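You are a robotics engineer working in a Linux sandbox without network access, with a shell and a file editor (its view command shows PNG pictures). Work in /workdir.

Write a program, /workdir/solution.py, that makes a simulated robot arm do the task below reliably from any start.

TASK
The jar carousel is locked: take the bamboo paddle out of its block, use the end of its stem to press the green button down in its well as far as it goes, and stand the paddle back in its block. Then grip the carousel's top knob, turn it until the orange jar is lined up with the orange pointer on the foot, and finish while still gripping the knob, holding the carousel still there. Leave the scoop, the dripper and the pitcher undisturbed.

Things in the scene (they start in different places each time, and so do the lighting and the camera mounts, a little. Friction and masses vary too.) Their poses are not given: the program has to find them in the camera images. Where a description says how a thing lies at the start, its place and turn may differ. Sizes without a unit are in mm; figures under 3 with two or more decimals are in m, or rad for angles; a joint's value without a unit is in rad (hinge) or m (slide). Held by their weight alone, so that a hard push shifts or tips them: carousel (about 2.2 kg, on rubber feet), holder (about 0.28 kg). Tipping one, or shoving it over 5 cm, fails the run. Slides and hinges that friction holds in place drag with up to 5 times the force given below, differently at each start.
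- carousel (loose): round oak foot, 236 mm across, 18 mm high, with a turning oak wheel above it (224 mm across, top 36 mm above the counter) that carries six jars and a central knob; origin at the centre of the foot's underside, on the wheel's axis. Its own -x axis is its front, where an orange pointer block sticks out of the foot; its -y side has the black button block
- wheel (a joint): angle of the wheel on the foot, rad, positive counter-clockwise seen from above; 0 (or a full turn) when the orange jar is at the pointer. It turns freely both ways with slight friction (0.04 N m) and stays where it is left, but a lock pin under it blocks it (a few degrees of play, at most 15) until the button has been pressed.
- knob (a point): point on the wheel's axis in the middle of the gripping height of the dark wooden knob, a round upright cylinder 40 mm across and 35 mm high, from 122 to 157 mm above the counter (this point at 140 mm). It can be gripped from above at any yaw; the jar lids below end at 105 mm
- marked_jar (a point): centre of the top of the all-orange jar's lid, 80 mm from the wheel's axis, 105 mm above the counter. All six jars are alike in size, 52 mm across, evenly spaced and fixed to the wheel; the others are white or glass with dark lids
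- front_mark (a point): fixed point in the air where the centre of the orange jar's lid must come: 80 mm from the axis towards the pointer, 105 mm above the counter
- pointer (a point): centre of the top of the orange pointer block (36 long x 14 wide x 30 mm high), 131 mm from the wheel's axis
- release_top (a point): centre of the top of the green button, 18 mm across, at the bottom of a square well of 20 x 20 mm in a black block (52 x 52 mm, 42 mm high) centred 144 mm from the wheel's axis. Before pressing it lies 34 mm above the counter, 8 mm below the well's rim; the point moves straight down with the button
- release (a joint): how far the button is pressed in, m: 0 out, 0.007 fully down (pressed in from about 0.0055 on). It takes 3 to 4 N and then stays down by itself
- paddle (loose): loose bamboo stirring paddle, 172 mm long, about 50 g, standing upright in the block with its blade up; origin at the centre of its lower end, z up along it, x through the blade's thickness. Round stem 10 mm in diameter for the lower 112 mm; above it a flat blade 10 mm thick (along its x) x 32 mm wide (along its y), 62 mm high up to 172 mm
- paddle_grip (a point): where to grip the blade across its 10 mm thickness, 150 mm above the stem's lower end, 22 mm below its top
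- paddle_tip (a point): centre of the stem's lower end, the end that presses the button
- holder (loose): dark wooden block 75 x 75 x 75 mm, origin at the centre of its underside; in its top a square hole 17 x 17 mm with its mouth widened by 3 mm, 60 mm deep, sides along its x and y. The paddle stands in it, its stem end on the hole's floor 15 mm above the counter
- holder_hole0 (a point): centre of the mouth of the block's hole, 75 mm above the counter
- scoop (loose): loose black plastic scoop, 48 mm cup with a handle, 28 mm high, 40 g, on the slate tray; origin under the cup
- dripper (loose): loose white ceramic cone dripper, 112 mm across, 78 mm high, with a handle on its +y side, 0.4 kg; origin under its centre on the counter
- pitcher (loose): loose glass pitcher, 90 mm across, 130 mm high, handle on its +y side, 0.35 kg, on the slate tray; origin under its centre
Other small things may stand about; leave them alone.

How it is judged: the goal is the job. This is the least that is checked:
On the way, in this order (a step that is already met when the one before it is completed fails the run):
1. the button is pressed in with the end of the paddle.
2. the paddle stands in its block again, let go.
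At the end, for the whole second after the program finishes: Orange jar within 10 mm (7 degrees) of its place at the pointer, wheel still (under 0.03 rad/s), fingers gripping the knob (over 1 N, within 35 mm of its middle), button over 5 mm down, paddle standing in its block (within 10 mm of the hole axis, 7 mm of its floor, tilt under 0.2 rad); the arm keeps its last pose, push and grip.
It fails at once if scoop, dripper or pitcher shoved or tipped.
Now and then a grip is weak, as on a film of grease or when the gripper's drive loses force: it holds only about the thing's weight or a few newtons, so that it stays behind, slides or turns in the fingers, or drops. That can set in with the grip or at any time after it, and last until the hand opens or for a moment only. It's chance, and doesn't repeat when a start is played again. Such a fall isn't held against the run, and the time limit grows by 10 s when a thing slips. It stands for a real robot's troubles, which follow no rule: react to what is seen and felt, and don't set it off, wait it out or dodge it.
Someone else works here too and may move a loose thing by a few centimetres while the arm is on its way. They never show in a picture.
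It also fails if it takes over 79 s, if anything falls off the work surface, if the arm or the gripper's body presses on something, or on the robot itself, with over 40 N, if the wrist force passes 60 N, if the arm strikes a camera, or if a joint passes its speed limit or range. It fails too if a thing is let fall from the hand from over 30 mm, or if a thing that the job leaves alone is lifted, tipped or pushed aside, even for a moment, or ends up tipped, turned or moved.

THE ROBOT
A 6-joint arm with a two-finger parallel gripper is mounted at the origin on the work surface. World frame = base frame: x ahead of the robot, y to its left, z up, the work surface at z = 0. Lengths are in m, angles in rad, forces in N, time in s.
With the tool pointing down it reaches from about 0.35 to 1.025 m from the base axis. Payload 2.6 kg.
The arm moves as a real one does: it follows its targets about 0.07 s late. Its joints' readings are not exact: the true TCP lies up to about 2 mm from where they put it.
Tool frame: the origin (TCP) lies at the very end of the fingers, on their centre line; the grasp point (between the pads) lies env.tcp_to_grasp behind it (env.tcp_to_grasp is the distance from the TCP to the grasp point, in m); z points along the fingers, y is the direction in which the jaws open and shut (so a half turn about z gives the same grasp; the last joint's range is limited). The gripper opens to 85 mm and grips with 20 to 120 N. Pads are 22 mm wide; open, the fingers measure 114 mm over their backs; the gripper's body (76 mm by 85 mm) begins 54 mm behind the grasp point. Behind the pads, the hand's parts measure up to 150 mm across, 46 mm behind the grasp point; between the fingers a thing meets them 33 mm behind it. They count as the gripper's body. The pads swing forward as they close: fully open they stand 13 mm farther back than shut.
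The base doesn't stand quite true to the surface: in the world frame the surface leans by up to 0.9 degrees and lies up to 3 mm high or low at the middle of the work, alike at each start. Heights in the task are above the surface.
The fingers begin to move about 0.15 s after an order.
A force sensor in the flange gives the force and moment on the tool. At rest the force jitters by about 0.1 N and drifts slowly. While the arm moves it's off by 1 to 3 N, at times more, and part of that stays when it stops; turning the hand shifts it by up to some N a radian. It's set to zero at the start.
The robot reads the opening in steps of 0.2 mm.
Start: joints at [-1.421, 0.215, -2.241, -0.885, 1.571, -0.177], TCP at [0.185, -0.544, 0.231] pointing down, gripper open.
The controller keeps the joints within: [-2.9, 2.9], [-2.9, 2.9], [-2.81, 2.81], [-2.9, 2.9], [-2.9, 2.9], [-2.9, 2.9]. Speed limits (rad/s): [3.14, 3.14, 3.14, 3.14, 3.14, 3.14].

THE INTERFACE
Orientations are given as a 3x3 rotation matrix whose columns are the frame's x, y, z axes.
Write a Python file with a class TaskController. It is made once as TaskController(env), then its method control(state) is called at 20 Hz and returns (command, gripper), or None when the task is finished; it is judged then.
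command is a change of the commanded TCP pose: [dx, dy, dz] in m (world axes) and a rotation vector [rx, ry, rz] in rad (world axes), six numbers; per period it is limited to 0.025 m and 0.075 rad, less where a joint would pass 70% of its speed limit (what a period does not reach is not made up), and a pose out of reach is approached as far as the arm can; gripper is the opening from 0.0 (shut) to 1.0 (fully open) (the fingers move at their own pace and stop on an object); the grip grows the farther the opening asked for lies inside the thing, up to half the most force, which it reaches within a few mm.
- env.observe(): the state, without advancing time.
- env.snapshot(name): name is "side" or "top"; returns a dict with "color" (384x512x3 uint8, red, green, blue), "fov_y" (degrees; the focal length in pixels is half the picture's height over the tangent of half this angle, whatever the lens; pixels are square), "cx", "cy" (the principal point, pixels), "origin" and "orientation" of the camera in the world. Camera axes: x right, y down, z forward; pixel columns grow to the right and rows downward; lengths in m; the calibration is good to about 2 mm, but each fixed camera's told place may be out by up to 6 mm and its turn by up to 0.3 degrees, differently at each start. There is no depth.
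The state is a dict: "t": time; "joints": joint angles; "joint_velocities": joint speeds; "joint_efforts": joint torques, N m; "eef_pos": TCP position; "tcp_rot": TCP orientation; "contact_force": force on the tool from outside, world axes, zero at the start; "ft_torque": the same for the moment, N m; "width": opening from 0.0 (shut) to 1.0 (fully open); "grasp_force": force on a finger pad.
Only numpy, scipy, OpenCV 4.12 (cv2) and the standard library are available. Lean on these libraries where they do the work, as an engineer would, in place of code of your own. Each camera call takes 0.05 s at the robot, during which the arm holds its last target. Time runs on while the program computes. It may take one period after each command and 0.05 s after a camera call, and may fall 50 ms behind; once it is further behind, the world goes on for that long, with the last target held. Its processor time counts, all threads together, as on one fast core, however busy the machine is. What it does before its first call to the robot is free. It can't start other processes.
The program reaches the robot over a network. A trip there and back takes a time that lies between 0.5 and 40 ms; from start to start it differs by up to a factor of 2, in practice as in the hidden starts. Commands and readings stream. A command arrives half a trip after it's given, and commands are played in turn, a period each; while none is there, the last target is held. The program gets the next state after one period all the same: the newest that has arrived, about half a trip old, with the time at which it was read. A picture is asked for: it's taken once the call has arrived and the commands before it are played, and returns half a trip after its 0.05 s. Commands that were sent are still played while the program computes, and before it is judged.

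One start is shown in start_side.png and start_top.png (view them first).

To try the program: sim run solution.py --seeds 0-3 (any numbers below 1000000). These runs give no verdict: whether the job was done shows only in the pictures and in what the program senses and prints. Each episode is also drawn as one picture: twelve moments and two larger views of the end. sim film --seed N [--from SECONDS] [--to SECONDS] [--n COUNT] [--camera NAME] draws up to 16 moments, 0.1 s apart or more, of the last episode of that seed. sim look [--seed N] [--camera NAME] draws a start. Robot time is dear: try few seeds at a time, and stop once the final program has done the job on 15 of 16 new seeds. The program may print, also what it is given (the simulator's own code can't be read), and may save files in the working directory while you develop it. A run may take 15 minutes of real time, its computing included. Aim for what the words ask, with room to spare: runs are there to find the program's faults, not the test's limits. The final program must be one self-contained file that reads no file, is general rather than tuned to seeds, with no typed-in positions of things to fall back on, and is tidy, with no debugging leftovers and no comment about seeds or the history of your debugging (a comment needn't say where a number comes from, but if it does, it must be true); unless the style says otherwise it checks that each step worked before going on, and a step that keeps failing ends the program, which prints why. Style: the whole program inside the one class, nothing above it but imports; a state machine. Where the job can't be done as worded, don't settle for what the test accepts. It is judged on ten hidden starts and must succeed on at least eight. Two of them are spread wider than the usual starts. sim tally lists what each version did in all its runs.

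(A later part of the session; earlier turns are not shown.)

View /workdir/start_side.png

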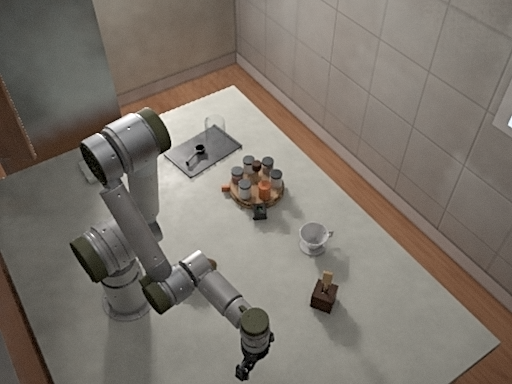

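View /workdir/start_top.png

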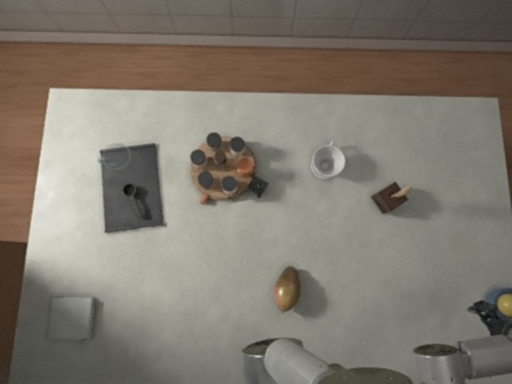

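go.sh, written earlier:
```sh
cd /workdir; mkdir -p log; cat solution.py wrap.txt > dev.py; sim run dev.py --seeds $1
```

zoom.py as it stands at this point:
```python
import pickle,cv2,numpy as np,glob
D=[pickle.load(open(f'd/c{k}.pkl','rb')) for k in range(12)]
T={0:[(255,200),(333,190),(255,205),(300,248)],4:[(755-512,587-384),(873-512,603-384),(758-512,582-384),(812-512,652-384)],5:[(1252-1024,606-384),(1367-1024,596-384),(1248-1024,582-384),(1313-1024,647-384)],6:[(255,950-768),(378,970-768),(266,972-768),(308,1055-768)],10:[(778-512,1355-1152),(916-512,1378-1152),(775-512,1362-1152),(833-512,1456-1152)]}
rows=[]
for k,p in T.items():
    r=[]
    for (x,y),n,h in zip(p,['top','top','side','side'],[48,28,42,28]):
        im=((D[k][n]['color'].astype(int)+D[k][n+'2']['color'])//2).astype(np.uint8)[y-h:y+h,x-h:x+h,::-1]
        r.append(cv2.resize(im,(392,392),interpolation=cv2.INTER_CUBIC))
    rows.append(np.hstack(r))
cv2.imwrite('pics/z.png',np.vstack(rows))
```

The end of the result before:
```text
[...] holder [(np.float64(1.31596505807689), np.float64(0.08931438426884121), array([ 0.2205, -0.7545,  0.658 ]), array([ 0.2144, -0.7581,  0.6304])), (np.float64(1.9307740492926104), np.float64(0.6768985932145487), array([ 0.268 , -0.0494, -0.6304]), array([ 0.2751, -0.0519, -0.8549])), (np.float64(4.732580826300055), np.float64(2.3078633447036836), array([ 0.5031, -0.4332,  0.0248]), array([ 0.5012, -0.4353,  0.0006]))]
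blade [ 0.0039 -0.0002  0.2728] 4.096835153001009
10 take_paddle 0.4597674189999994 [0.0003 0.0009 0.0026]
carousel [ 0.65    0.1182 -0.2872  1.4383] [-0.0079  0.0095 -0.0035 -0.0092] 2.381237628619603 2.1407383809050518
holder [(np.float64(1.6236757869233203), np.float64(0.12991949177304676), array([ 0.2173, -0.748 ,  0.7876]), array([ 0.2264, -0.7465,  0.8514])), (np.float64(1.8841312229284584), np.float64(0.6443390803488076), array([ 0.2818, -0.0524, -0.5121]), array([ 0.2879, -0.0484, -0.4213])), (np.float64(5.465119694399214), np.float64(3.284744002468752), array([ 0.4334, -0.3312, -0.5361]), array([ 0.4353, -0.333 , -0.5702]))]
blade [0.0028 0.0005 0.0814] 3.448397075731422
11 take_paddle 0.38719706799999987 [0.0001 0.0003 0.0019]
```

```bash
cd /workdir; bash go.sh 0; ls pics log
```

```text
seed 0: ran (33.12 s, 0.15 s of it while the program computed)
  peaks (forces smoothed over 0.04 s; joint_speed as a share of its limit): {'wrist_N': 27.08, 'joint_speed': 0.5}
  printed:
    0.0 carousel [0.5499 0.1502 0.1681 2.4366] [-0.0126 -0.0029 -0.003   0.0019] 2.5296 2.7588
    0.0 holder [(np.float64(1.348247194630046), np.float64(0.15605266468603352), array([ 0.2188, -0.7583,  0.6645]), array([ 0.2067, -0.748 ,  0.6441])), (np.float64(1.7888276306733772), np.float64(0.7395930899128036), array([ 0.2463, -0.0387, -0.6004]), array([ 0.2473, -0.0412, -0.5976])), (np.float64(6.231669610275708), np.float64(3.723515780067098), array([ 0.6245, -0.2572, -0.0776]), array([ 0.6251, -0.256 , -0.0797]))]
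    0.0 blade [ 0.0033 -0.0016  0.2993] 4.0835
    0.0 -> take_paddle
    2.3 track holder [ 0.0001 -0.0002 -0.0084] 3.864 3.7235
    5.1 gripped 0.0093 59.2379
    6.2 -> measure_paddle
    7.5 tip [-0.0031  0.0226] 0.0082 28.9856
    9.3 tip [0.0053 0.0108] 0.0032 26.8231
    9.3 -> press
    10.0 track carousel [0.     0.0007 0.0022 0.0019] 2.3697 2.7588
    12.0 rim True [ 0.0008 -0.0016  0.004 ]
    15.1 press True [ 0.0044 -0.0021 -0.0148]
    16.1 -> return_paddle
    17.2 tip [-0.      0.0105] 0.0013 31.0897
    17.9 track holder [-0.0002  0.0003 -0.0024] 3.9032 3.7235
    22.4 insert True [ 0.0007 -0.0016 -0.0006]
    23.6 -> grip_knob
    25.4 track carousel [-0.0008 -0.001  -0.0071 -0.0022] 2.5902 2.7588
    28.2 -> turn
    28.2 turn -2.2706 0.0386 61.5273
    31.7 track carousel [ 0.003  -0.     -0.0198 -0.0097] 2.5313 2.7588
    31.7 left 0.0097
    31.7 -> done
    log 358899 plane [ 0.0004  0.0008 -0.002 ] cams [-0.002   0.0021 -0.     -0.0032 -0.0035 -0.001   0.0004  0.0025  0.0003  0.002  -0.0016  0.0003]
seed 0 drawn, picture: /workdir/pics/film_13_0.png
1 run
log:
358899.pkl

pics:
film_13_0.png
look_1.png
m_side.png
m_top.png
z.png
```

View /workdir/pics/film_13_0.png

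```bash
cd /workdir; cat > tr.py <<'E'
import pickle,sys,numpy as np
np.set_printoptions(precision=2,suppress=True,linewidth=200,floatmode='fixed')
L=pickle.load(open(f'log/{sys.argv[1]}.pkl','rb'));a,b,n=float(sys.argv[2]),float(sys.argv[3]),int(sys.argv[4])
from scipy.spatial.transform import Rotation as R
for s in [s for s in L['steps'] if a<=s['obs']['t']<=b][::n]:
    o=s['obs'];e=R.from_matrix(o['tcp_rot']).as_euler('ZYX')
    print(f"{o['t']:.2f}",s['state'][:5],'z %.1f'%(o['eef_pos'][2]*1e3),'err',(o['eef_pos']-s['pose'][:3])*1e3,'ang',np.array([e[0]-s['pose'][3],e[1]-s['pose'][4],e[2]%(2*np.pi)-np.pi])*1e3//1,'F',o['contact_force'],'Tz %.2f'%o['ft_torque'][2],'w %.1f g %.0f'%(o['width']*85,o['grasp_force']),'q6 %.2f'%o['joints'][5])
E
python tr.py 358899 0 10.5 4; python tr.py 358899 10.5 15.6 2;  python tr.py 358899 18 33 4
cat > shots.py <<'E'
import pickle,sys,numpy as np,cv2
L=pickle.load(open(f'log/{sys.argv[1]}.pkl','rb'));ims=[]
sh=L['shots'] if len(sys.argv)<3 else [L['shots'][int(i)] for i in sys.argv[2].split(',')]
for i,s in enumerate(sh):
    v=s['shot'];P=s['obs']['eef_pos']-[0,0,.06]
    if i<2 and len(sys.argv)<3: continue
    q=(P-v['origin'])@v['orientation'];u=np.array([v['cx'],v['cy']])+192/np.tan(np.radians(v['fov_y'])/2)*q[:2]/q[2]
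    im=cv2.resize(cv2.getRectSubPix(v['color'][...,::-1].copy(),(110,110),tuple(u.round()+.5)),(385,385),interpolation=cv2.INTER_CUBIC)
    cv2.putText(im,f"{i} {s['obs']['t']:.1f} {s['state']}",(5,15),0,.5,(0,0,255));ims.append(im)
while len(ims)%4: ims.append(ims[0]*0)
cv2.imwrite('pics/z.png',np.vstack([np.hstack(ims[i:i+4]) for i in range(0,len(ims),4)]))
E
python shots.py 358899
```

View /workdir/pics/z.png

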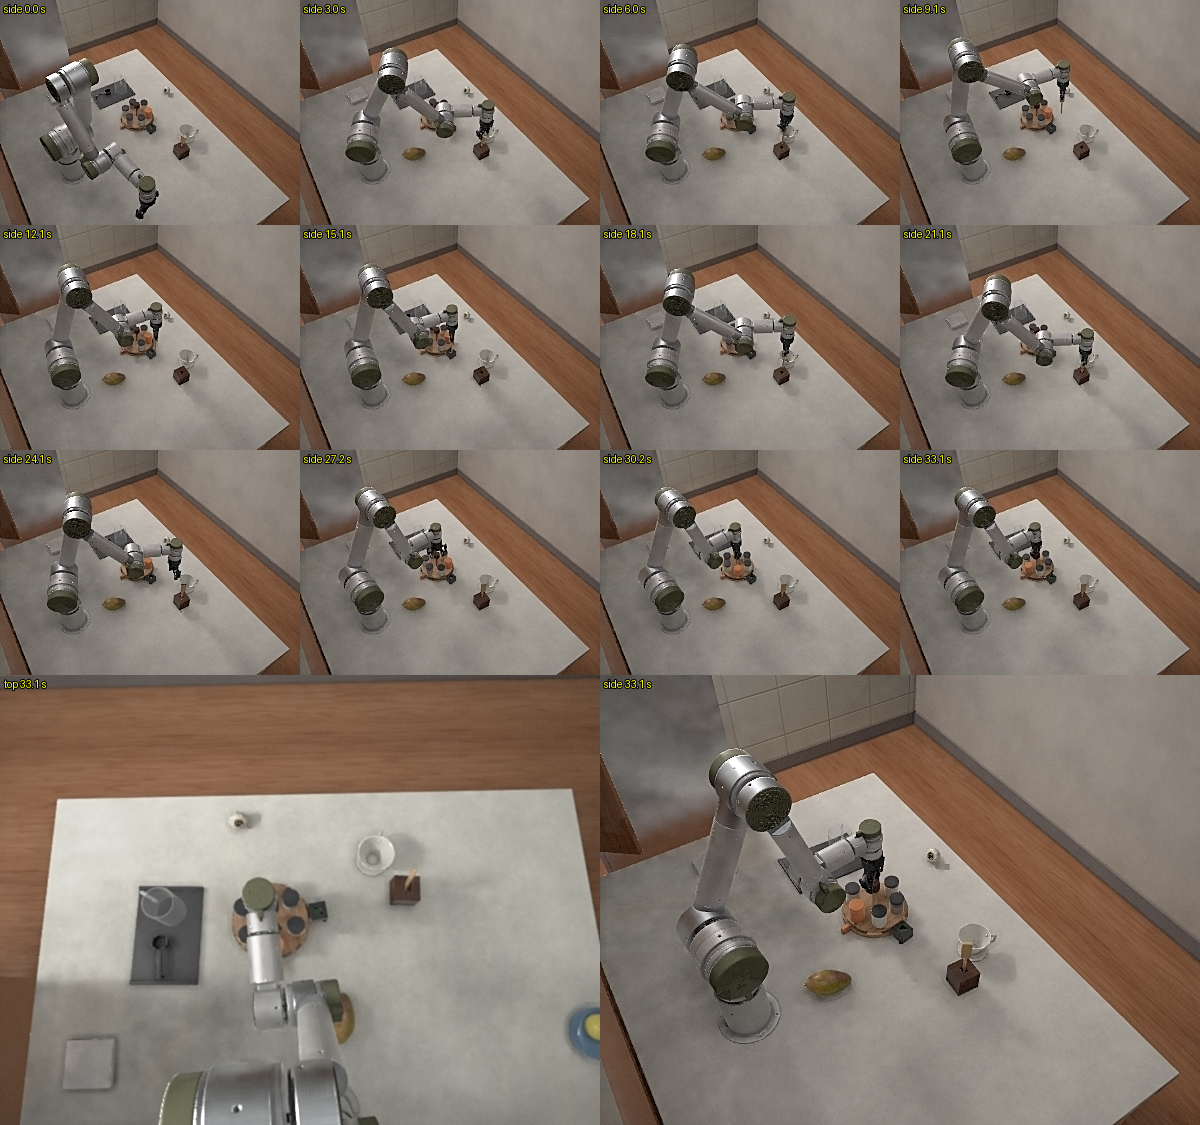

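```text
0.00 surve z 230.2 err [0.00 0.00 0.00] ang [0.00 0.00 0.00] F [0.00 0.00 0.00] Tz 0.00 w 84.9 g 0 q6 -0.18
0.47 take_ z 230.8 err [-18.35 -12.59   1.47] ang [ 2.00 -1.00  0.00] F [-1.29 -0.86 -1.19] Tz -0.00 w 84.9 g 0 q6 -0.17
0.68 take_ z 231.1 err [-37.42 -26.86   3.98] ang [ 5.00 -5.00 -1.00] F [-2.59 -0.10 -0.14] Tz -0.00 w 61.3 g 0 q6 -0.10
0.88 take_ z 229.1 err [-37.99 -27.48   4.39] ang [ 8.00 -6.00  0.00] F [-0.38 -0.02 -0.62] Tz -0.01 w 55.0 g 0 q6 0.03
1.07 take_ z 229.6 err [-37.47 -27.26   7.28] ang [  9.00 -11.00   1.00] F [-0.44  0.41  0.78] Tz -0.01 w 55.0 g 0 q6 0.16
1.27 take_ z 225.5 err [-38.72 -24.70   5.62] ang [ 9.00 -7.00  1.00] F [-0.42 -0.28  0.16] Tz 0.01 w 55.0 g 0 q6 0.30
1.48 take_ z 224.2 err [-38.04 -25.64   6.74] ang [  9.00 -10.00   3.00] F [-0.03  0.02 -0.22] Tz 0.00 w 55.0 g 0 q6 0.43
1.68 take_ z 222.5 err [-37.46 -26.04   7.39] ang [  9.00 -12.00   6.00] F [-0.06 -0.79 -0.16] Tz 0.01 w 55.0 g 0 q6 0.56
1.88 take_ z 219.9 err [-35.38 -24.51   7.11] ang [  9.00 -10.00   7.00] F [ 0.68 -0.39 -0.10] Tz -0.01 w 55.0 g 0 q6 0.68
2.08 take_ z 217.3 err [-14.55 -10.48   5.73] ang [ 6.00 -8.00  7.00] F [ 1.51  0.25 -0.32] Tz -0.01 w 55.0 g 0 q6 0.77
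2.27 take_ z 214.4 err [ 0.55 -0.53  2.97] ang [ 2.00 -6.00  3.00] F [ 0.99  0.71 -0.06] Tz -0.01 w 55.0 g 0 q6 0.81
2.54 take_ z 212.4 err [-0.05 -0.98  6.34] ang [ 0.00 -5.00  0.00] F [ 0.12 -0.58  0.36] Tz -0.01 w 55.0 g 0 q6 0.81
2.74 take_ z 205.8 err [ 2.20 -2.36 13.43] ang [ 0.00 -8.00  2.00] F [ 1.10 -0.08  0.37] Tz 0.00 w 55.0 g 0 q6 0.81
2.94 take_ z 188.0 err [ 0.46 -1.25 10.93] ang [ 0.00 -5.00 -1.00] F [1.66 0.37 0.01] Tz -0.01 w 55.0 g 0 q6 0.81
3.14 take_ z 172.8 err [ 0.43 -1.25 11.07] ang [ 0.00 -5.00 -1.00] F [ 0.81 -0.52  0.16] Tz -0.01 w 55.0 g 0 q6 0.81
3.34 take_ z 157.6 err [ 0.22 -1.19  7.83] ang [ 0.00 -5.00 -1.00] F [ 0.80 -0.63 -0.26] Tz 0.00 w 55.0 g 0 q6 0.81
3.54 take_ z 148.3 err [ 0.07 -1.13  1.84] ang [ 0.00 -5.00 -1.00] F [ 0.81 -0.12 -0.55] Tz 0.00 w 55.0 g 0 q6 0.81
3.74 take_ z 147.8 err [ 0.45 -1.29  1.32] ang [ 0.00 -6.00  0.00] F [ 0.68 -0.42  0.01] Tz -0.01 w 55.0 g 0 q6 0.81
3.94 take_ z 147.7 err [ 0.39 -1.24  1.22] ang [ 0.00 -6.00  0.00] F [ 0.69 -0.10 -0.41] Tz -0.01 w 55.0 g 0 q6 0.81
4.14 take_ z 147.6 err [ 0.33 -1.22  1.13] ang [ 0.00 -6.00  0.00] F [ 0.48 -0.35 -0.32] Tz -0.00 w 36.9 g 0 q6 0.81
4.34 take_ z 147.8 err [ 0.43 -1.30  1.29] ang [ 0.00 -6.00  0.00] F [0.92 0.10 0.12] Tz 0.00 w 9.3 g 59 q6 0.81
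4.54 take_ z 147.7 err [ 0.38 -1.30  1.25] ang [ 0.00 -6.00  0.00] F [ 0.55 -0.40  0.30] Tz 0.00 w 9.3 g 59 q6 0.81
4.74 take_ z 147.7 err [ 0.32 -1.25  1.24] ang [ 0.00 -6.00  0.00] F [ 0.77 -0.51  0.87] Tz 0.00 w 9.3 g 59 q6 0.81
4.94 take_ z 147.7 err [ 0.31 -1.24  1.24] ang [ 0.00 -6.00  0.00] F [ 1.04 -0.47  0.98] Tz -0.01 w 9.3 g 59 q6 0.81
5.14 take_ z 147.7 err [ 0.31 -1.25 -1.84] ang [ 0.00 -6.00  0.00] F [ 0.88 -0.44  0.73] Tz -0.01 w 9.3 g 59 q6 0.81
5.34 take_ z 149.4 err [ -2.52   0.40 -18.61] ang [-1.00  1.00 -8.00] F [ 0.57 -0.03 -2.10] Tz -0.00 w 9.3 g 59 q6 0.81
5.54 take_ z 176.0 err [ -1.75   0.13 -20.82] ang [ 0.00 -2.00 -4.00] F [ 0.93 -0.08 -0.54] Tz -0.00 w 9.3 g 59 q6 0.81
5.74 take_ z 205.5 err [ -1.62  -0.06 -20.05] ang [ 0.00 -3.00 -3.00] F [ 1.17 -0.28 -0.33] Tz 0.01 w 9.3 g 59 q6 0.81
5.94 take_ z 234.2 err [ -1.68  -0.07 -17.02] ang [ 0.00 -3.00 -3.00] F [ 1.41 -0.24 -1.04] Tz -0.01 w 9.3 g 59 q6 0.81
6.14 take_ z 257.0 err [-0.80 -0.52 -4.48] ang [ 0.00 -5.00 -1.00] F [ 0.62 -0.06 -0.17] Tz 0.00 w 9.3 g 59 q6 0.81
6.34 measu z 262.5 err [ -2.03 -22.78   0.91] ang [57.00 -6.00 -1.00] F [ 0.20 -1.97 -1.60] Tz -0.00 w 9.3 g 59 q6 0.83
6.54 measu z 262.5 err [ -3.67 -46.49   0.78] ang [129.00  -3.00  -4.00] F [ 0.69 -2.80 -1.16] Tz -0.00 w 9.3 g 59 q6 1.00
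6.74 measu z 263.3 err [ -3.26 -47.04   1.40] ang [139.00  -3.00  -4.00] F [ 3.24 -2.01 -0.10] Tz 0.01 w 9.3 g 59 q6 1.30
6.94 measu z 263.7 err [ -3.08 -46.61   1.58] ang [139.00  -4.00  -4.00] F [ 5.02 -3.13 -0.24] Tz -0.00 w 9.3 g 59 q6 1.61
7.14 measu z 264.0 err [ -1.81 -26.06   1.75] ang [80.00 -5.00 -3.00] F [ 6.04 -2.89  0.47] Tz 0.01 w 9.3 g 59 q6 1.91
7.34 measu z 264.8 err [-1.12 -2.41  2.57] ang [ 8.00 -4.00  0.00] F [ 7.21 -4.82 -0.80] Tz 0.00 w 9.3 g 59 q6 2.05
7.61 measu z 265.4 err [-0.20 -1.22  3.16] ang [-29.00  -4.00   1.00] F [ 7.00 -5.32 -0.74] Tz 0.03 w 9.3 g 59 q6 2.06
7.81 measu z 263.6 err [-0.75 -1.07  1.44] ang [-129.00   -6.00   -2.00] F [ 6.82 -5.10 -1.09] Tz 0.01 w 9.3 g 59 q6 1.99
8.01 measu z 263.1 err [-1.23 -0.45  1.10] ang [-177.00   -5.00   -3.00] F [ 4.95 -3.32 -0.78] Tz -0.00 w 9.3 g 59 q6 1.78
8.21 measu z 262.5 err [-1.70  0.05  0.61] ang [-178.00   -5.00   -5.00] F [ 2.35 -0.96  0.10] Tz 0.00 w 9.3 g 59 q6 1.52
8.41 measu z 262.5 err [-1.63  0.43  0.69] ang [-177.00   -4.00   -5.00] F [ 1.01 -0.62 -0.45] Tz -0.00 w 9.3 g 59 q6 1.25
8.61 measu z 262.3 err [-1.66  0.88  0.66] ang [-176.00   -3.00   -4.00] F [-1.55 -0.53 -1.26] Tz -0.01 w 9.3 g 59 q6 0.99
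8.81 measu z 262.2 err [-1.62  1.28  0.62] ang [-147.00   -3.00   -4.00] F [-3.73  0.16 -1.01] Tz 0.02 w 9.3 g 59 q6 0.73
9.01 measu z 262.1 err [-1.35  1.38  0.58] ang [-50.00  -2.00  -4.00] F [-5.86 -0.54 -0.34] Tz 0.03 w 9.3 g 59 q6 0.54
9.21 measu z 262.4 err [-0.75  0.68  0.87] ang [-1.00 -4.00 -4.00] F [-6.37 -1.00 -0.72] Tz 0.04 w 9.3 g 59 q6 0.49
9.47 press z 262.7 err [22.87 -1.55  1.57] ang [-1.00 -8.00 -1.00] F [-2.72 -0.80  0.51] Tz 0.04 w 9.3 g 59 q6 0.48
9.68 press z 260.0 err [31.32 -1.71 -0.45] ang [-1.00 -3.00 -4.00] F [-4.92 -1.65  0.02] Tz 0.03 w 9.3 g 59 q6 0.47
9.88 press z 261.0 err [ 6.82 -1.56  0.84] ang [-1.00 -5.00 -3.00] F [-7.11 -0.55 -0.66] Tz 0.01 w 9.3 g 59 q6 0.46
10.14 press z 261.8 err [-0.15 -0.50  7.55] ang [-1.00 -7.00  0.00] F [-5.60  0.07 -1.05] Tz 0.03 w 9.3 g 59 q6 0.46
10.34 press z 253.5 err [-2.97  1.58 20.89] ang [  0.00 -12.00   2.00] F [-6.36 -0.89 -0.64] Tz 0.03 w 9.3 g 59 q6 0.46
10.54 press z 225.9 err [-4.44  1.95 20.91] ang [-1.00 -8.00  0.00] F [-5.11 -0.86 -0.20] Tz 0.03 w 9.3 g 59 q6 0.45
10.64 press z 211.7 err [-3.61  1.34 17.56] ang [-1.00 -7.00  0.00] F [-5.50 -1.93 -0.56] Tz 0.03 w 9.3 g 59 q6 0.45
10.74 press z 198.5 err [-2.59  0.25 11.28] ang [-1.00 -5.00 -1.00] F [-5.44 -1.18 -0.98] Tz 0.04 w 9.3 g 59 q6 0.45
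10.84 press z 189.8 err [-1.16 -0.61  5.59] ang [-1.00 -4.00 -1.00] F [-5.79 -0.75 -1.27] Tz 0.03 w 9.3 g 59 q6 0.44
10.94 press z 185.6 err [ 0.03 -1.25  1.36] ang [-1.00 -4.00 -1.00] F [-5.60 -0.88 -1.42] Tz 0.04 w 9.3 g 59 q6 0.44
11.04 press z 185.5 err [ 0.41 -1.25  1.20] ang [-1.00 -5.00  0.00] F [-6.02 -0.68 -0.61] Tz 0.01 w 9.3 g 59 q6 0.44
11.14 press z 185.5 err [ 0.47 -1.38  1.21] ang [-1.00 -6.00  0.00] F [-6.80 -1.05 -0.75] Tz 0.02 w 9.3 g 59 q6 0.44
11.24 press z 185.8 err [ 0.68 -1.30  2.70] ang [-1.00 -6.00  0.00] F [-6.01 -0.59 -0.99] Tz 0.03 w 9.3 g 59 q6 0.44
11.34 press z 185.5 err [ 0.50 -1.28  3.63] ang [-1.00 -7.00  0.00] F [-6.47 -0.35 -1.15] Tz 0.03 w 9.3 g 59 q6 0.44
11.44 press z 184.3 err [ 0.46 -1.34  3.63] ang [-1.00 -7.00  0.00] F [-6.00 -1.03 -1.22] Tz 0.03 w 9.3 g 59 q6 0.44
11.54 press z 182.6 err [ 0.27 -1.22  3.16] ang [-1.00 -6.00  0.00] F [-5.76 -0.55 -0.85] Tz 0.03 w 9.3 g 59 q6 0.44
11.64 press z 181.2 err [ 0.27 -1.25  2.96] ang [-1.00 -6.00  0.00] F [-6.27 -0.80  0.09] Tz 0.03 w 9.3 g 59 q6 0.44
11.74 press z 179.9 err [ 0.26 -1.26  2.84] ang [-1.00 -5.00  0.00] F [-5.58 -1.11 -0.59] Tz 0.03 w 9.3 g 59 q6 0.44
11.84 press z 178.7 err [ 0.25 -1.25  2.79] ang [-1.00 -5.00  0.00] F [-5.89 -1.01 -0.64] Tz 0.04 w 9.3 g 59 q6 0.44
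11.94 press z 177.4 err [ 0.25 -1.24  2.76] ang [-1.00 -5.00  0.00] F [-5.34 -0.21 -0.59] Tz 0.03 w 9.3 g 59 q6 0.44
12.04 press z 176.2 err [ 0.28 -1.26  0.19] ang [-1.00 -5.00  0.00] F [-6.63 -0.62  2.27] Tz 0.03 w 9.3 g 59 q6 0.44
12.14 press z 176.3 err [ 0.73 -1.36 -3.80] ang [-1.00 -7.00  0.00] F [-5.98 -0.52  1.84] Tz 0.02 w 9.3 g 59 q6 0.44
12.24 press z 176.3 err [10.78 -7.21 -3.66] ang [-1.00 -2.00 -2.00] F [-5.74 -0.74 -0.86] Tz 0.03 w 9.3 g 59 q6 0.44
12.34 press z 179.4 err [ 17.50 -12.05  -0.57] ang [-1.00 -3.00 -2.00] F [-3.17 -2.24  0.79] Tz 0.03 w 9.3 g 59 q6 0.44
12.44 press z 177.9 err [ 1.30 -4.03 -2.07] ang [ 1.00  3.00 -4.00] F [-8.56  1.62 -0.92] Tz 0.03 w 9.3 g 59 q6 0.45
12.54 press z 179.3 err [-1.27 -2.52 -0.60] ang [ 0.00 -1.00 -3.00] F [-5.66 -0.41 -0.61] Tz 0.02 w 9.3 g 59 q6 0.45
12.64 press z 179.5 err [-1.09 -2.24 -0.44] ang [-1.00 -1.00 -2.00] F [-6.11 -0.26 -0.92] Tz 0.04 w 9.3 g 59 q6 0.45
12.74 press z 179.9 err [-0.75 -1.97  0.96] ang [-1.00 -2.00 -2.00] F [-5.60 -0.69 -0.33] Tz 0.04 w 9.3 g 59 q6 0.45
12.84 press z 180.3 err [-0.26 -1.65  2.38] ang [-1.00 -4.00 -1.00] F [-5.90 -0.70 -0.76] Tz 0.03 w 9.3 g 59 q6 0.45
12.94 press z 181.3 err [ 0.70 -1.48  4.38] ang [ 0.00 -8.00  1.00] F [-5.93 -0.92 -0.86] Tz 0.02 w 9.3 g 59 q6 0.45
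13.04 press z 181.8 err [ 1.55 -1.42  5.85] ang [  0.00 -11.00   2.00] F [-5.59 -0.70 -0.04] Tz 0.03 w 9.3 g 59 q6 0.45
13.14 press z 180.0 err [ 1.51 -1.39  5.08] ang [  0.00 -10.00   2.00] F [-5.78 -0.97 -0.79] Tz 0.02 w 9.3 g 59 q6 0.45
13.24 press z 178.5 err [ 1.76 -1.41  4.58] ang [ 0.00 -9.00  1.00] F [-5.87 -0.82 -0.61] Tz 0.02 w 9.3 g 59 q6 0.45
13.34 press z 176.5 err [ 1.04 -1.26  3.53] ang [ 0.00 -7.00  1.00] F [-6.27 -0.39 -0.51] Tz 0.04 w 9.3 g 59 q6 0.45
13.44 press z 174.9 err [ 0.67 -1.21  3.00] ang [ 0.00 -6.00  0.00] F [-6.55  0.03 -0.60] Tz 0.04 w 9.3 g 59 q6 0.45
13.54 press z 173.7 err [ 0.51 -1.18  2.77] ang [ 0.00 -6.00  0.00] F [-6.19 -0.28 -0.51] Tz 0.05 w 9.3 g 59 q6 0.45
13.64 press z 172.6 err [ 0.40 -1.16  2.64] ang [ 0.00 -6.00  0.00] F [-5.85 -1.20 -1.05] Tz 0.03 w 9.3 g 59 q6 0.45
13.74 press z 171.5 err [ 0.34 -1.15  2.57] ang [ 0.00 -5.00  0.00] F [-5.43 -0.75 -0.50] Tz 0.03 w 9.3 g 59 q6 0.45
13.84 press z 170.5 err [ 0.30 -1.14  2.53] ang [ 0.00 -5.00  0.00] F [-5.86 -0.75 -0.55] Tz 0.03 w 9.3 g 59 q6 0.46
13.94 press z 169.4 err [ 0.29 -1.14  2.52] ang [ 0.00 -5.00  0.00] F [-6.52 -0.47 -0.46] Tz 0.03 w 9.3 g 59 q6 0.46
14.04 press z 168.5 err [ 0.37 -1.18  2.61] ang [ 0.00 -6.00  0.00] F [-6.72 -0.07  2.21] Tz 0.02 w 9.3 g 59 q6 0.46
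14.14 press z 168.0 err [ 0.74 -1.20  3.09] ang [ 0.00 -7.00  0.00] F [-6.33 -0.18  1.85] Tz 0.04 w 9.3 g 59 q6 0.46
14.24 press z 166.9 err [ 0.67 -1.17  2.98] ang [ 0.00 -6.00  0.00] F [-6.11 -0.43  2.62] Tz 0.03 w 9.3 g 59 q6 0.46
14.34 press z 165.8 err [ 0.62 -1.17  2.88] ang [ 0.00 -6.00  0.00] F [-5.99 -0.68  2.36] Tz 0.04 w 9.3 g 59 q6 0.46
14.44 press z 164.7 err [ 0.57 -1.16  2.81] ang [ 0.00 -6.00  0.00] F [-5.36 -0.64  2.23] Tz 0.02 w 9.3 g 59 q6 0.46
14.54 press z 163.7 err [ 0.54 -1.15  2.77] ang [ 0.00 -6.00  0.00] F [-5.55 -0.85  2.48] Tz 0.03 w 9.3 g 59 q6 0.46
14.64 press z 162.7 err [ 0.50 -1.14  2.72] ang [ 0.00 -6.00  0.00] F [-5.31 -1.05  2.06] Tz 0.02 w 9.3 g 59 q6 0.46
14.74 press z 161.6 err [ 0.46 -1.14  2.68] ang [ 0.00 -6.00  0.00] F [-5.18 -0.73  2.14] Tz 0.04 w 9.3 g 59 q6 0.45
14.84 press z 161.4 err [ 0.98 -1.24  3.48] ang [ 0.00 -8.00  1.00] F [-8.62 -0.44 10.72] Tz 0.02 w 9.3 g 60 q6 0.46
14.94 press z 161.3 err [ 1.66 -1.32  4.39] ang [  0.00 -10.00   2.00] F [-9.62 -0.48 15.13] Tz 0.05 w 9.3 g 61 q6 0.46
15.04 press z 161.2 err [ 2.42 -1.39  5.30] ang [  0.00 -12.00   3.00] F [-10.04   0.06  18.31] Tz 0.03 w 9.3 g 62 q6 0.45
15.14 press z 161.1 err [ 3.04 -1.49  2.09] ang [  0.00 -14.00   4.00] F [-13.97   1.05  25.35] Tz 0.05 w 9.3 g 62 q6 0.45
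15.24 press z 161.1 err [ 3.09 -1.68 -5.08] ang [  0.00 -14.00   3.00] F [-9.59 -0.26 20.92] Tz 0.05 w 9.3 g 62 q6 0.45
15.34 press z 161.5 err [ -0.40  -1.29 -16.00] ang [-1.00 -4.00 -1.00] F [-4.58 -1.55  2.55] Tz 0.02 w 9.3 g 60 q6 0.46
15.44 press z 167.6 err [ -3.69  -0.11 -24.36] ang [ 0.00  5.00 -4.00] F [-1.97  0.30 -2.13] Tz 0.02 w 9.3 g 59 q6 0.46
15.54 press z 181.1 err [ -3.83  -0.31 -25.23] ang [ 0.00  5.00 -5.00] F [-6.27 -0.51 -1.00] Tz 0.02 w 9.3 g 59 q6 0.46
18.02 retur z 263.4 err [ 0.53 -1.13  2.97] ang [ 0.00 -4.00  0.00] F [-5.11 -0.19  0.11] Tz 0.04 w 9.3 g 59 q6 0.08
18.23 retur z 261.4 err [ 1.98 -2.37 18.24] ang [ -1.00 -11.00   0.00] F [-6.10 -1.91  0.86] Tz 0.02 w 9.3 g 59 q6 0.08
18.43 retur z 235.8 err [ 0.16 -1.32 13.69] ang [-1.00 -4.00  0.00] F [-6.49 -0.39 -0.05] Tz 0.03 w 9.3 g 59 q6 0.08
18.62 retur z 218.6 err [-0.04 -1.04  2.32] ang [-1.00 -3.00  0.00] F [-6.39  0.17 -1.89] Tz 0.04 w 9.3 g 59 q6 0.08
18.82 retur z 217.8 err [ 0.65 -1.32  1.45] ang [ 0.00 -6.00  0.00] F [-5.62 -0.52 -0.26] Tz 0.03 w 9.3 g 59 q6 0.08
19.02 retur z 217.8 err [ 0.74 -1.45  6.00] ang [-1.00 -7.00  0.00] F [-5.66 -1.01 -0.62] Tz 0.03 w 9.3 g 59 q6 0.08
19.23 retur z 211.1 err [ 0.11 -1.11  5.25] ang [-1.00 -5.00  0.00] F [-5.84 -0.36 -0.16] Tz 0.02 w 9.3 g 59 q6 0.08
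19.43 retur z 204.9 err [ 0.28 -1.09  5.11] ang [ 0.00 -5.00  0.00] F [-5.66 -0.14 -0.55] Tz 0.04 w 9.3 g 59 q6 0.08
19.62 retur z 198.9 err [ 0.29 -1.10  5.06] ang [-1.00 -5.00  0.00] F [-5.64  0.21 -0.35] Tz 0.03 w 9.3 g 59 q6 0.08
19.82 retur z 192.9 err [ 0.32 -1.07  5.07] ang [-1.00 -5.00  0.00] F [-6.16 -0.37 -0.70] Tz 0.03 w 9.3 g 59 q6 0.08
20.02 retur z 186.9 err [ 0.33 -1.06  5.07] ang [ 0.00 -5.00  0.00] F [-5.78  0.09 -0.26] Tz 0.03 w 9.3 g 59 q6 0.08
20.23 retur z 180.9 err [ 0.34 -1.04  5.07] ang [ 0.00 -5.00  0.00] F [-6.33  0.01 -0.56] Tz 0.03 w 9.3 g 59 q6 0.08
20.43 retur z 174.9 err [ 0.35 -1.02  5.08] ang [ 0.00 -5.00  0.00] F [-5.45 -0.10 -0.81] Tz 0.03 w 9.3 g 59 q6 0.08
20.62 retur z 168.9 err [ 0.36 -1.01  5.08] ang [ 0.00 -5.00  0.00] F [-5.60  0.35 -0.76] Tz 0.02 w 9.3 g 59 q6 0.08
20.82 retur z 162.9 err [ 0.01 -0.98  0.62] ang [-1.00 -4.00  0.00] F [-6.06 -0.80 -0.70] Tz 0.03 w 9.3 g 59 q6 0.08
21.02 retur z 162.9 err [ 0.08 -1.01  1.17] ang [-1.00 -4.00  0.00] F [-5.92  0.51 -0.62] Tz 0.05 w 9.3 g 59 q6 0.08
21.23 retur z 163.1 err [ 0.76 -1.42  3.75] ang [-1.00 -7.00  0.00] F [-5.30 -0.19 -0.03] Tz 0.03 w 9.3 g 59 q6 0.08
21.43 retur z 159.8 err [ 0.17 -1.33  2.88] ang [-1.00 -5.00 -1.00] F [-5.32  0.25 -0.64] Tz 0.04 w 9.3 g 59 q6 0.08
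21.62 retur z 157.3 err [ 0.18 -1.33  2.79] ang [-1.00 -5.00 -1.00] F [-5.75 -0.37 -0.73] Tz 0.01 w 9.3 g 59 q6 0.08
21.82 retur z 154.9 err [ 0.18 -1.31  2.76] ang [-1.00 -5.00 -1.00] F [-5.28 -0.21 -0.37] Tz 0.02 w 9.3 g 59 q6 0.08
22.02 retur z 152.5 err [ 0.17 -1.33  2.75] ang [-1.00 -5.00 -1.00] F [-5.83 -0.14 -0.31] Tz 0.04 w 9.3 g 59 q6 0.08
22.23 retur z 150.1 err [ 0.17 -1.31  2.74] ang [-1.00 -5.00 -1.00] F [-5.86 -0.01 -0.72] Tz 0.03 w 9.3 g 59 q6 0.08
22.43 retur z 147.7 err [ 0.22 -1.33  2.20] ang [-1.00 -6.00 -1.00] F [-6.09  0.69  3.57] Tz 0.04 w 9.3 g 60 q6 0.08
22.62 retur z 147.3 err [ 0.58 -1.55  1.80] ang [ 0.00 -7.00 -1.00] F [-5.51 -0.52  0.32] Tz 0.02 w 12.9 g 0 q6 0.08
22.82 retur z 146.5 err [ 0.07 -1.36  1.03] ang [-1.00 -5.00 -1.00] F [-5.74  0.33 -0.49] Tz 0.03 w 42.4 g 0 q6 0.08
23.02 retur z 146.6 err [ 0.07 -1.42 -1.24] ang [-1.00 -5.00 -1.00] F [-5.83 -0.62  0.14] Tz 0.03 w 49.9 g 0 q6 0.08
23.23 retur z 147.7 err [ -3.63   0.51 -32.05] ang [-1.00  8.00 -2.00] F [-7.12 -0.08 -2.59] Tz 0.03 w 49.9 g 0 q6 0.08
23.43 retur z 189.9 err [ -2.60   0.30 -28.71] ang [-1.00  3.00 -2.00] F [-5.78 -0.31  0.39] Tz 0.03 w 49.9 g 0 q6 0.08
23.62 grip_ z 222.7 err [ 0.22 -6.70 -2.27] ang [-28.00  -4.00  -1.00] F [-5.56 -0.50  0.33] Tz 0.03 w 49.9 g 0 q6 0.08
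23.82 grip_ z 223.4 err [  4.87 -31.64   1.69] ang [-128.00    0.00   -2.00] F [-4.75 -1.78  0.62] Tz 0.03 w 60.5 g 0 q6 0.03
24.02 grip_ z 218.9 err [  6.82 -41.91   2.27] ang [-176.00    1.00   -1.00] F [-8.73 -0.97 -0.77] Tz 0.05 w 70.0 g 0 q6 -0.13
24.23 grip_ z 214.5 err [  6.97 -41.43   2.85] ang [-176.00    1.00   -1.00] F [-8.55 -4.58  0.63] Tz 0.07 w 70.0 g 0 q6 -0.31
24.43 grip_ z 209.8 err [  7.20 -41.62   3.24] ang [-176.00    1.00   -1.00] F [-10.86  -6.84   0.84] Tz 0.12 w 70.0 g 0 q6 -0.49
24.62 grip_ z 205.1 err [  7.53 -41.58   3.55] ang [-176.00    0.00    0.00] F [-10.88  -8.68   0.54] Tz 0.13 w 70.0 g 0 q6 -0.66
24.82 grip_ z 200.2 err [  7.79 -41.60   3.73] ang [-176.00    0.00    1.00] F [-11.54 -11.03  -1.77] Tz 0.14 w 70.0 g 0 q6 -0.82
25.02 grip_ z 197.5 err [  7.29 -35.41   5.60] ang [-148.00   -3.00   -2.00] F [-10.17 -13.77  -1.41] Tz 0.17 w 70.0 g 0 q6 -0.98
25.23 grip_ z 195.5 err [  3.19 -12.53   5.40] ang [-49.00  -5.00  -4.00] F [ -8.87 -15.26  -0.22] Tz 0.18 w 70.0 g 0 q6 -1.09
25.43 grip_ z 193.6 err [ 1.12 -1.88  3.96] ang [-2.00 -5.00 -4.00] F [ -9.08 -15.61  -0.61] Tz 0.18 w 70.0 g 0 q6 -1.12
25.69 grip_ z 190.1 err [ 0.87 -1.59  8.14] ang [-1.00 -6.00 -2.00] F [ -9.73 -15.35   0.82] Tz 0.17 w 70.0 g 0 q6 -1.12
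25.89 grip_ z 178.8 err [ 0.61 -1.54 11.54] ang [-1.00 -5.00 -1.00] F [ -9.26 -14.90   0.28] Tz 0.18 w 70.0 g 0 q6 -1.12
26.09 grip_ z 162.6 err [ 0.21 -1.59 10.66] ang [-1.00 -5.00  0.00] F [ -9.40 -16.04  -0.01] Tz 0.19 w 70.0 g 0 q6 -1.12
26.29 grip_ z 147.6 err [ 0.33 -1.30 10.91] ang [-1.00 -5.00  0.00] F [ -9.45 -15.06  -0.46] Tz 0.19 w 70.0 g 0 q6 -1.12
26.49 grip_ z 132.5 err [ 0.20 -1.20  7.76] ang [ 0.00 -5.00  0.00] F [ -9.12 -14.94   0.46] Tz 0.17 w 70.0 g 0 q6 -1.12
26.69 grip_ z 123.2 err [ 0.04 -1.21  1.80] ang [ 0.00 -5.00  1.00] F [ -9.35 -14.86  -0.22] Tz 0.18 w 70.0 g 0 q6 -1.12
26.89 grip_ z 122.6 err [ 0.42 -1.10  1.18] ang [ 0.00 -5.00 -1.00] F [ -9.24 -15.27   0.11] Tz 0.18 w 70.0 g 0 q6 -1.12
27.09 grip_ z 122.5 err [ 0.28 -1.04  1.02] ang [ 0.00 -6.00  0.00] F [ -9.11 -15.32  -0.35] Tz 0.18 w 70.0 g 0 q6 -1.12
27.29 grip_ z 122.5 err [ 0.29 -1.03  1.04] ang [ 0.00 -6.00  0.00] F [ -8.87 -15.09  -0.42] Tz 0.17 w 52.2 g 0 q6 -1.12
27.49 grip_ z 122.8 err [ 0.19 -0.85  1.38] ang [ 0.00 -7.00 -1.00] F [-14.05 -16.48  10.76] Tz 0.33 w 38.6 g 62 q6 -1.12
27.69 grip_ z 122.8 err [ 0.20 -0.84  1.39] ang [ 0.00 -7.00 -1.00] F [-14.48 -16.67  10.49] Tz 0.34 w 38.6 g 62 q6 -1.12
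27.89 grip_ z 122.8 err [ 0.20 -0.84  1.38] ang [ 0.00 -7.00 -1.00] F [-14.87 -16.77  10.76] Tz 0.33 w 38.6 g 62 q6 -1.12
28.09 grip_ z 122.8 err [ 0.20 -0.85  1.38] ang [ 0.00 -7.00 -1.00] F [-14.95 -16.47  10.50] Tz 0.35 w 38.6 g 62 q6 -1.12
28.29 turn z 122.8 err [ 0.20 -0.84  1.38] ang [17.00 -7.00 -1.00] F [-14.86 -16.35  10.97] Tz 0.34 w 38.6 g 62 q6 -1.12
28.49 turn z 122.8 err [ 0.09 -0.79  1.38] ang [82.00 -7.00  0.00] F [-17.51 -16.97  12.30] Tz 0.42 w 38.6 g 62 q6 -1.08
28.69 turn z 122.8 err [-0.35 -0.54  1.36] ang [112.00  -7.00   0.00] F [-22.13 -15.49  15.03] Tz 0.43 w 38.6 g 62 q6 -0.95
28.89 turn z 122.8 err [-0.83 -0.15  1.34] ang [113.00  -7.00   1.00] F [-27.09 -14.37  18.30] Tz 0.44 w 38.6 g 62 q6 -0.80
29.09 turn z 122.8 err [-0.96  0.31  1.36] ang [113.00  -7.00   2.00] F [-25.61 -10.96  15.85] Tz 0.40 w 38.6 g 62 q6 -0.64
29.29 turn z 122.8 err [-1.02  0.79  1.38] ang [114.00  -7.00   3.00] F [-25.13  -7.69  12.68] Tz 0.41 w 38.6 g 62 q6 -0.48
29.49 turn z 122.8 err [-1.12  1.31  1.40] ang [115.00  -6.00   4.00] F [-24.94  -2.81  11.88] Tz 0.41 w 38.6 g 62 q6 -0.32
29.69 turn z 122.9 err [-1.00  1.73  1.43] ang [115.00  -6.00   4.00] F [-19.26   0.63   6.55] Tz 0.36 w 38.6 g 61 q6 -0.16
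29.89 turn z 122.9 err [-0.84  1.95  1.47] ang [115.00  -5.00   5.00] F [-13.61   4.08   2.82] Tz 0.38 w 38.6 g 61 q6 0.00
30.09 turn z 123.0 err [-0.72  1.99  1.56] ang [115.00  -5.00   5.00] F [-10.86   4.96   3.24] Tz 0.33 w 38.6 g 61 q6 0.16
30.29 turn z 123.2 err [-0.63  2.22  1.73] ang [115.00  -4.00   6.00] F [-9.06  6.85  4.70] Tz 0.33 w 38.6 g 62 q6 0.32
30.49 turn z 123.3 err [-0.57  2.69  1.90] ang [115.00  -3.00   7.00] F [-8.25  9.63  7.32] Tz 0.32 w 38.6 g 62 q6 0.48
30.69 turn z 123.5 err [-0.46  3.07  2.09] ang [116.00  -2.00   8.00] F [-6.54 10.37  8.89] Tz 0.30 w 38.6 g 62 q6 0.64
30.89 turn z 123.8 err [-0.28  3.43  2.33] ang [116.00  -1.00   9.00] F [-4.42 11.44 10.51] Tz 0.30 w 38.6 g 62 q6 0.80
31.09 turn z 124.0 err [-0.06  3.74  2.57] ang [110.00   1.00  10.00] F [-0.89 12.11 11.15] Tz 0.26 w 38.6 g 62 q6 0.96
31.29 turn z 124.2 err [0.17 3.93 2.79] ang [55.00  3.00 11.00] F [ 1.49 13.02 11.24] Tz 0.22 w 38.6 g 62 q6 1.10
31.49 turn z 124.3 err [0.26 3.98 2.87] ang [11.00  3.00 11.00] F [ 2.68 12.61 12.21] Tz 0.22 w 38.6 g 62 q6 1.14
31.69 done z 124.3 err [0.26 3.99 2.87] ang [10.00  3.00 11.00] F [ 2.81 12.87 11.90] Tz 0.25 w 38.6 g 62 q6 1.15
```

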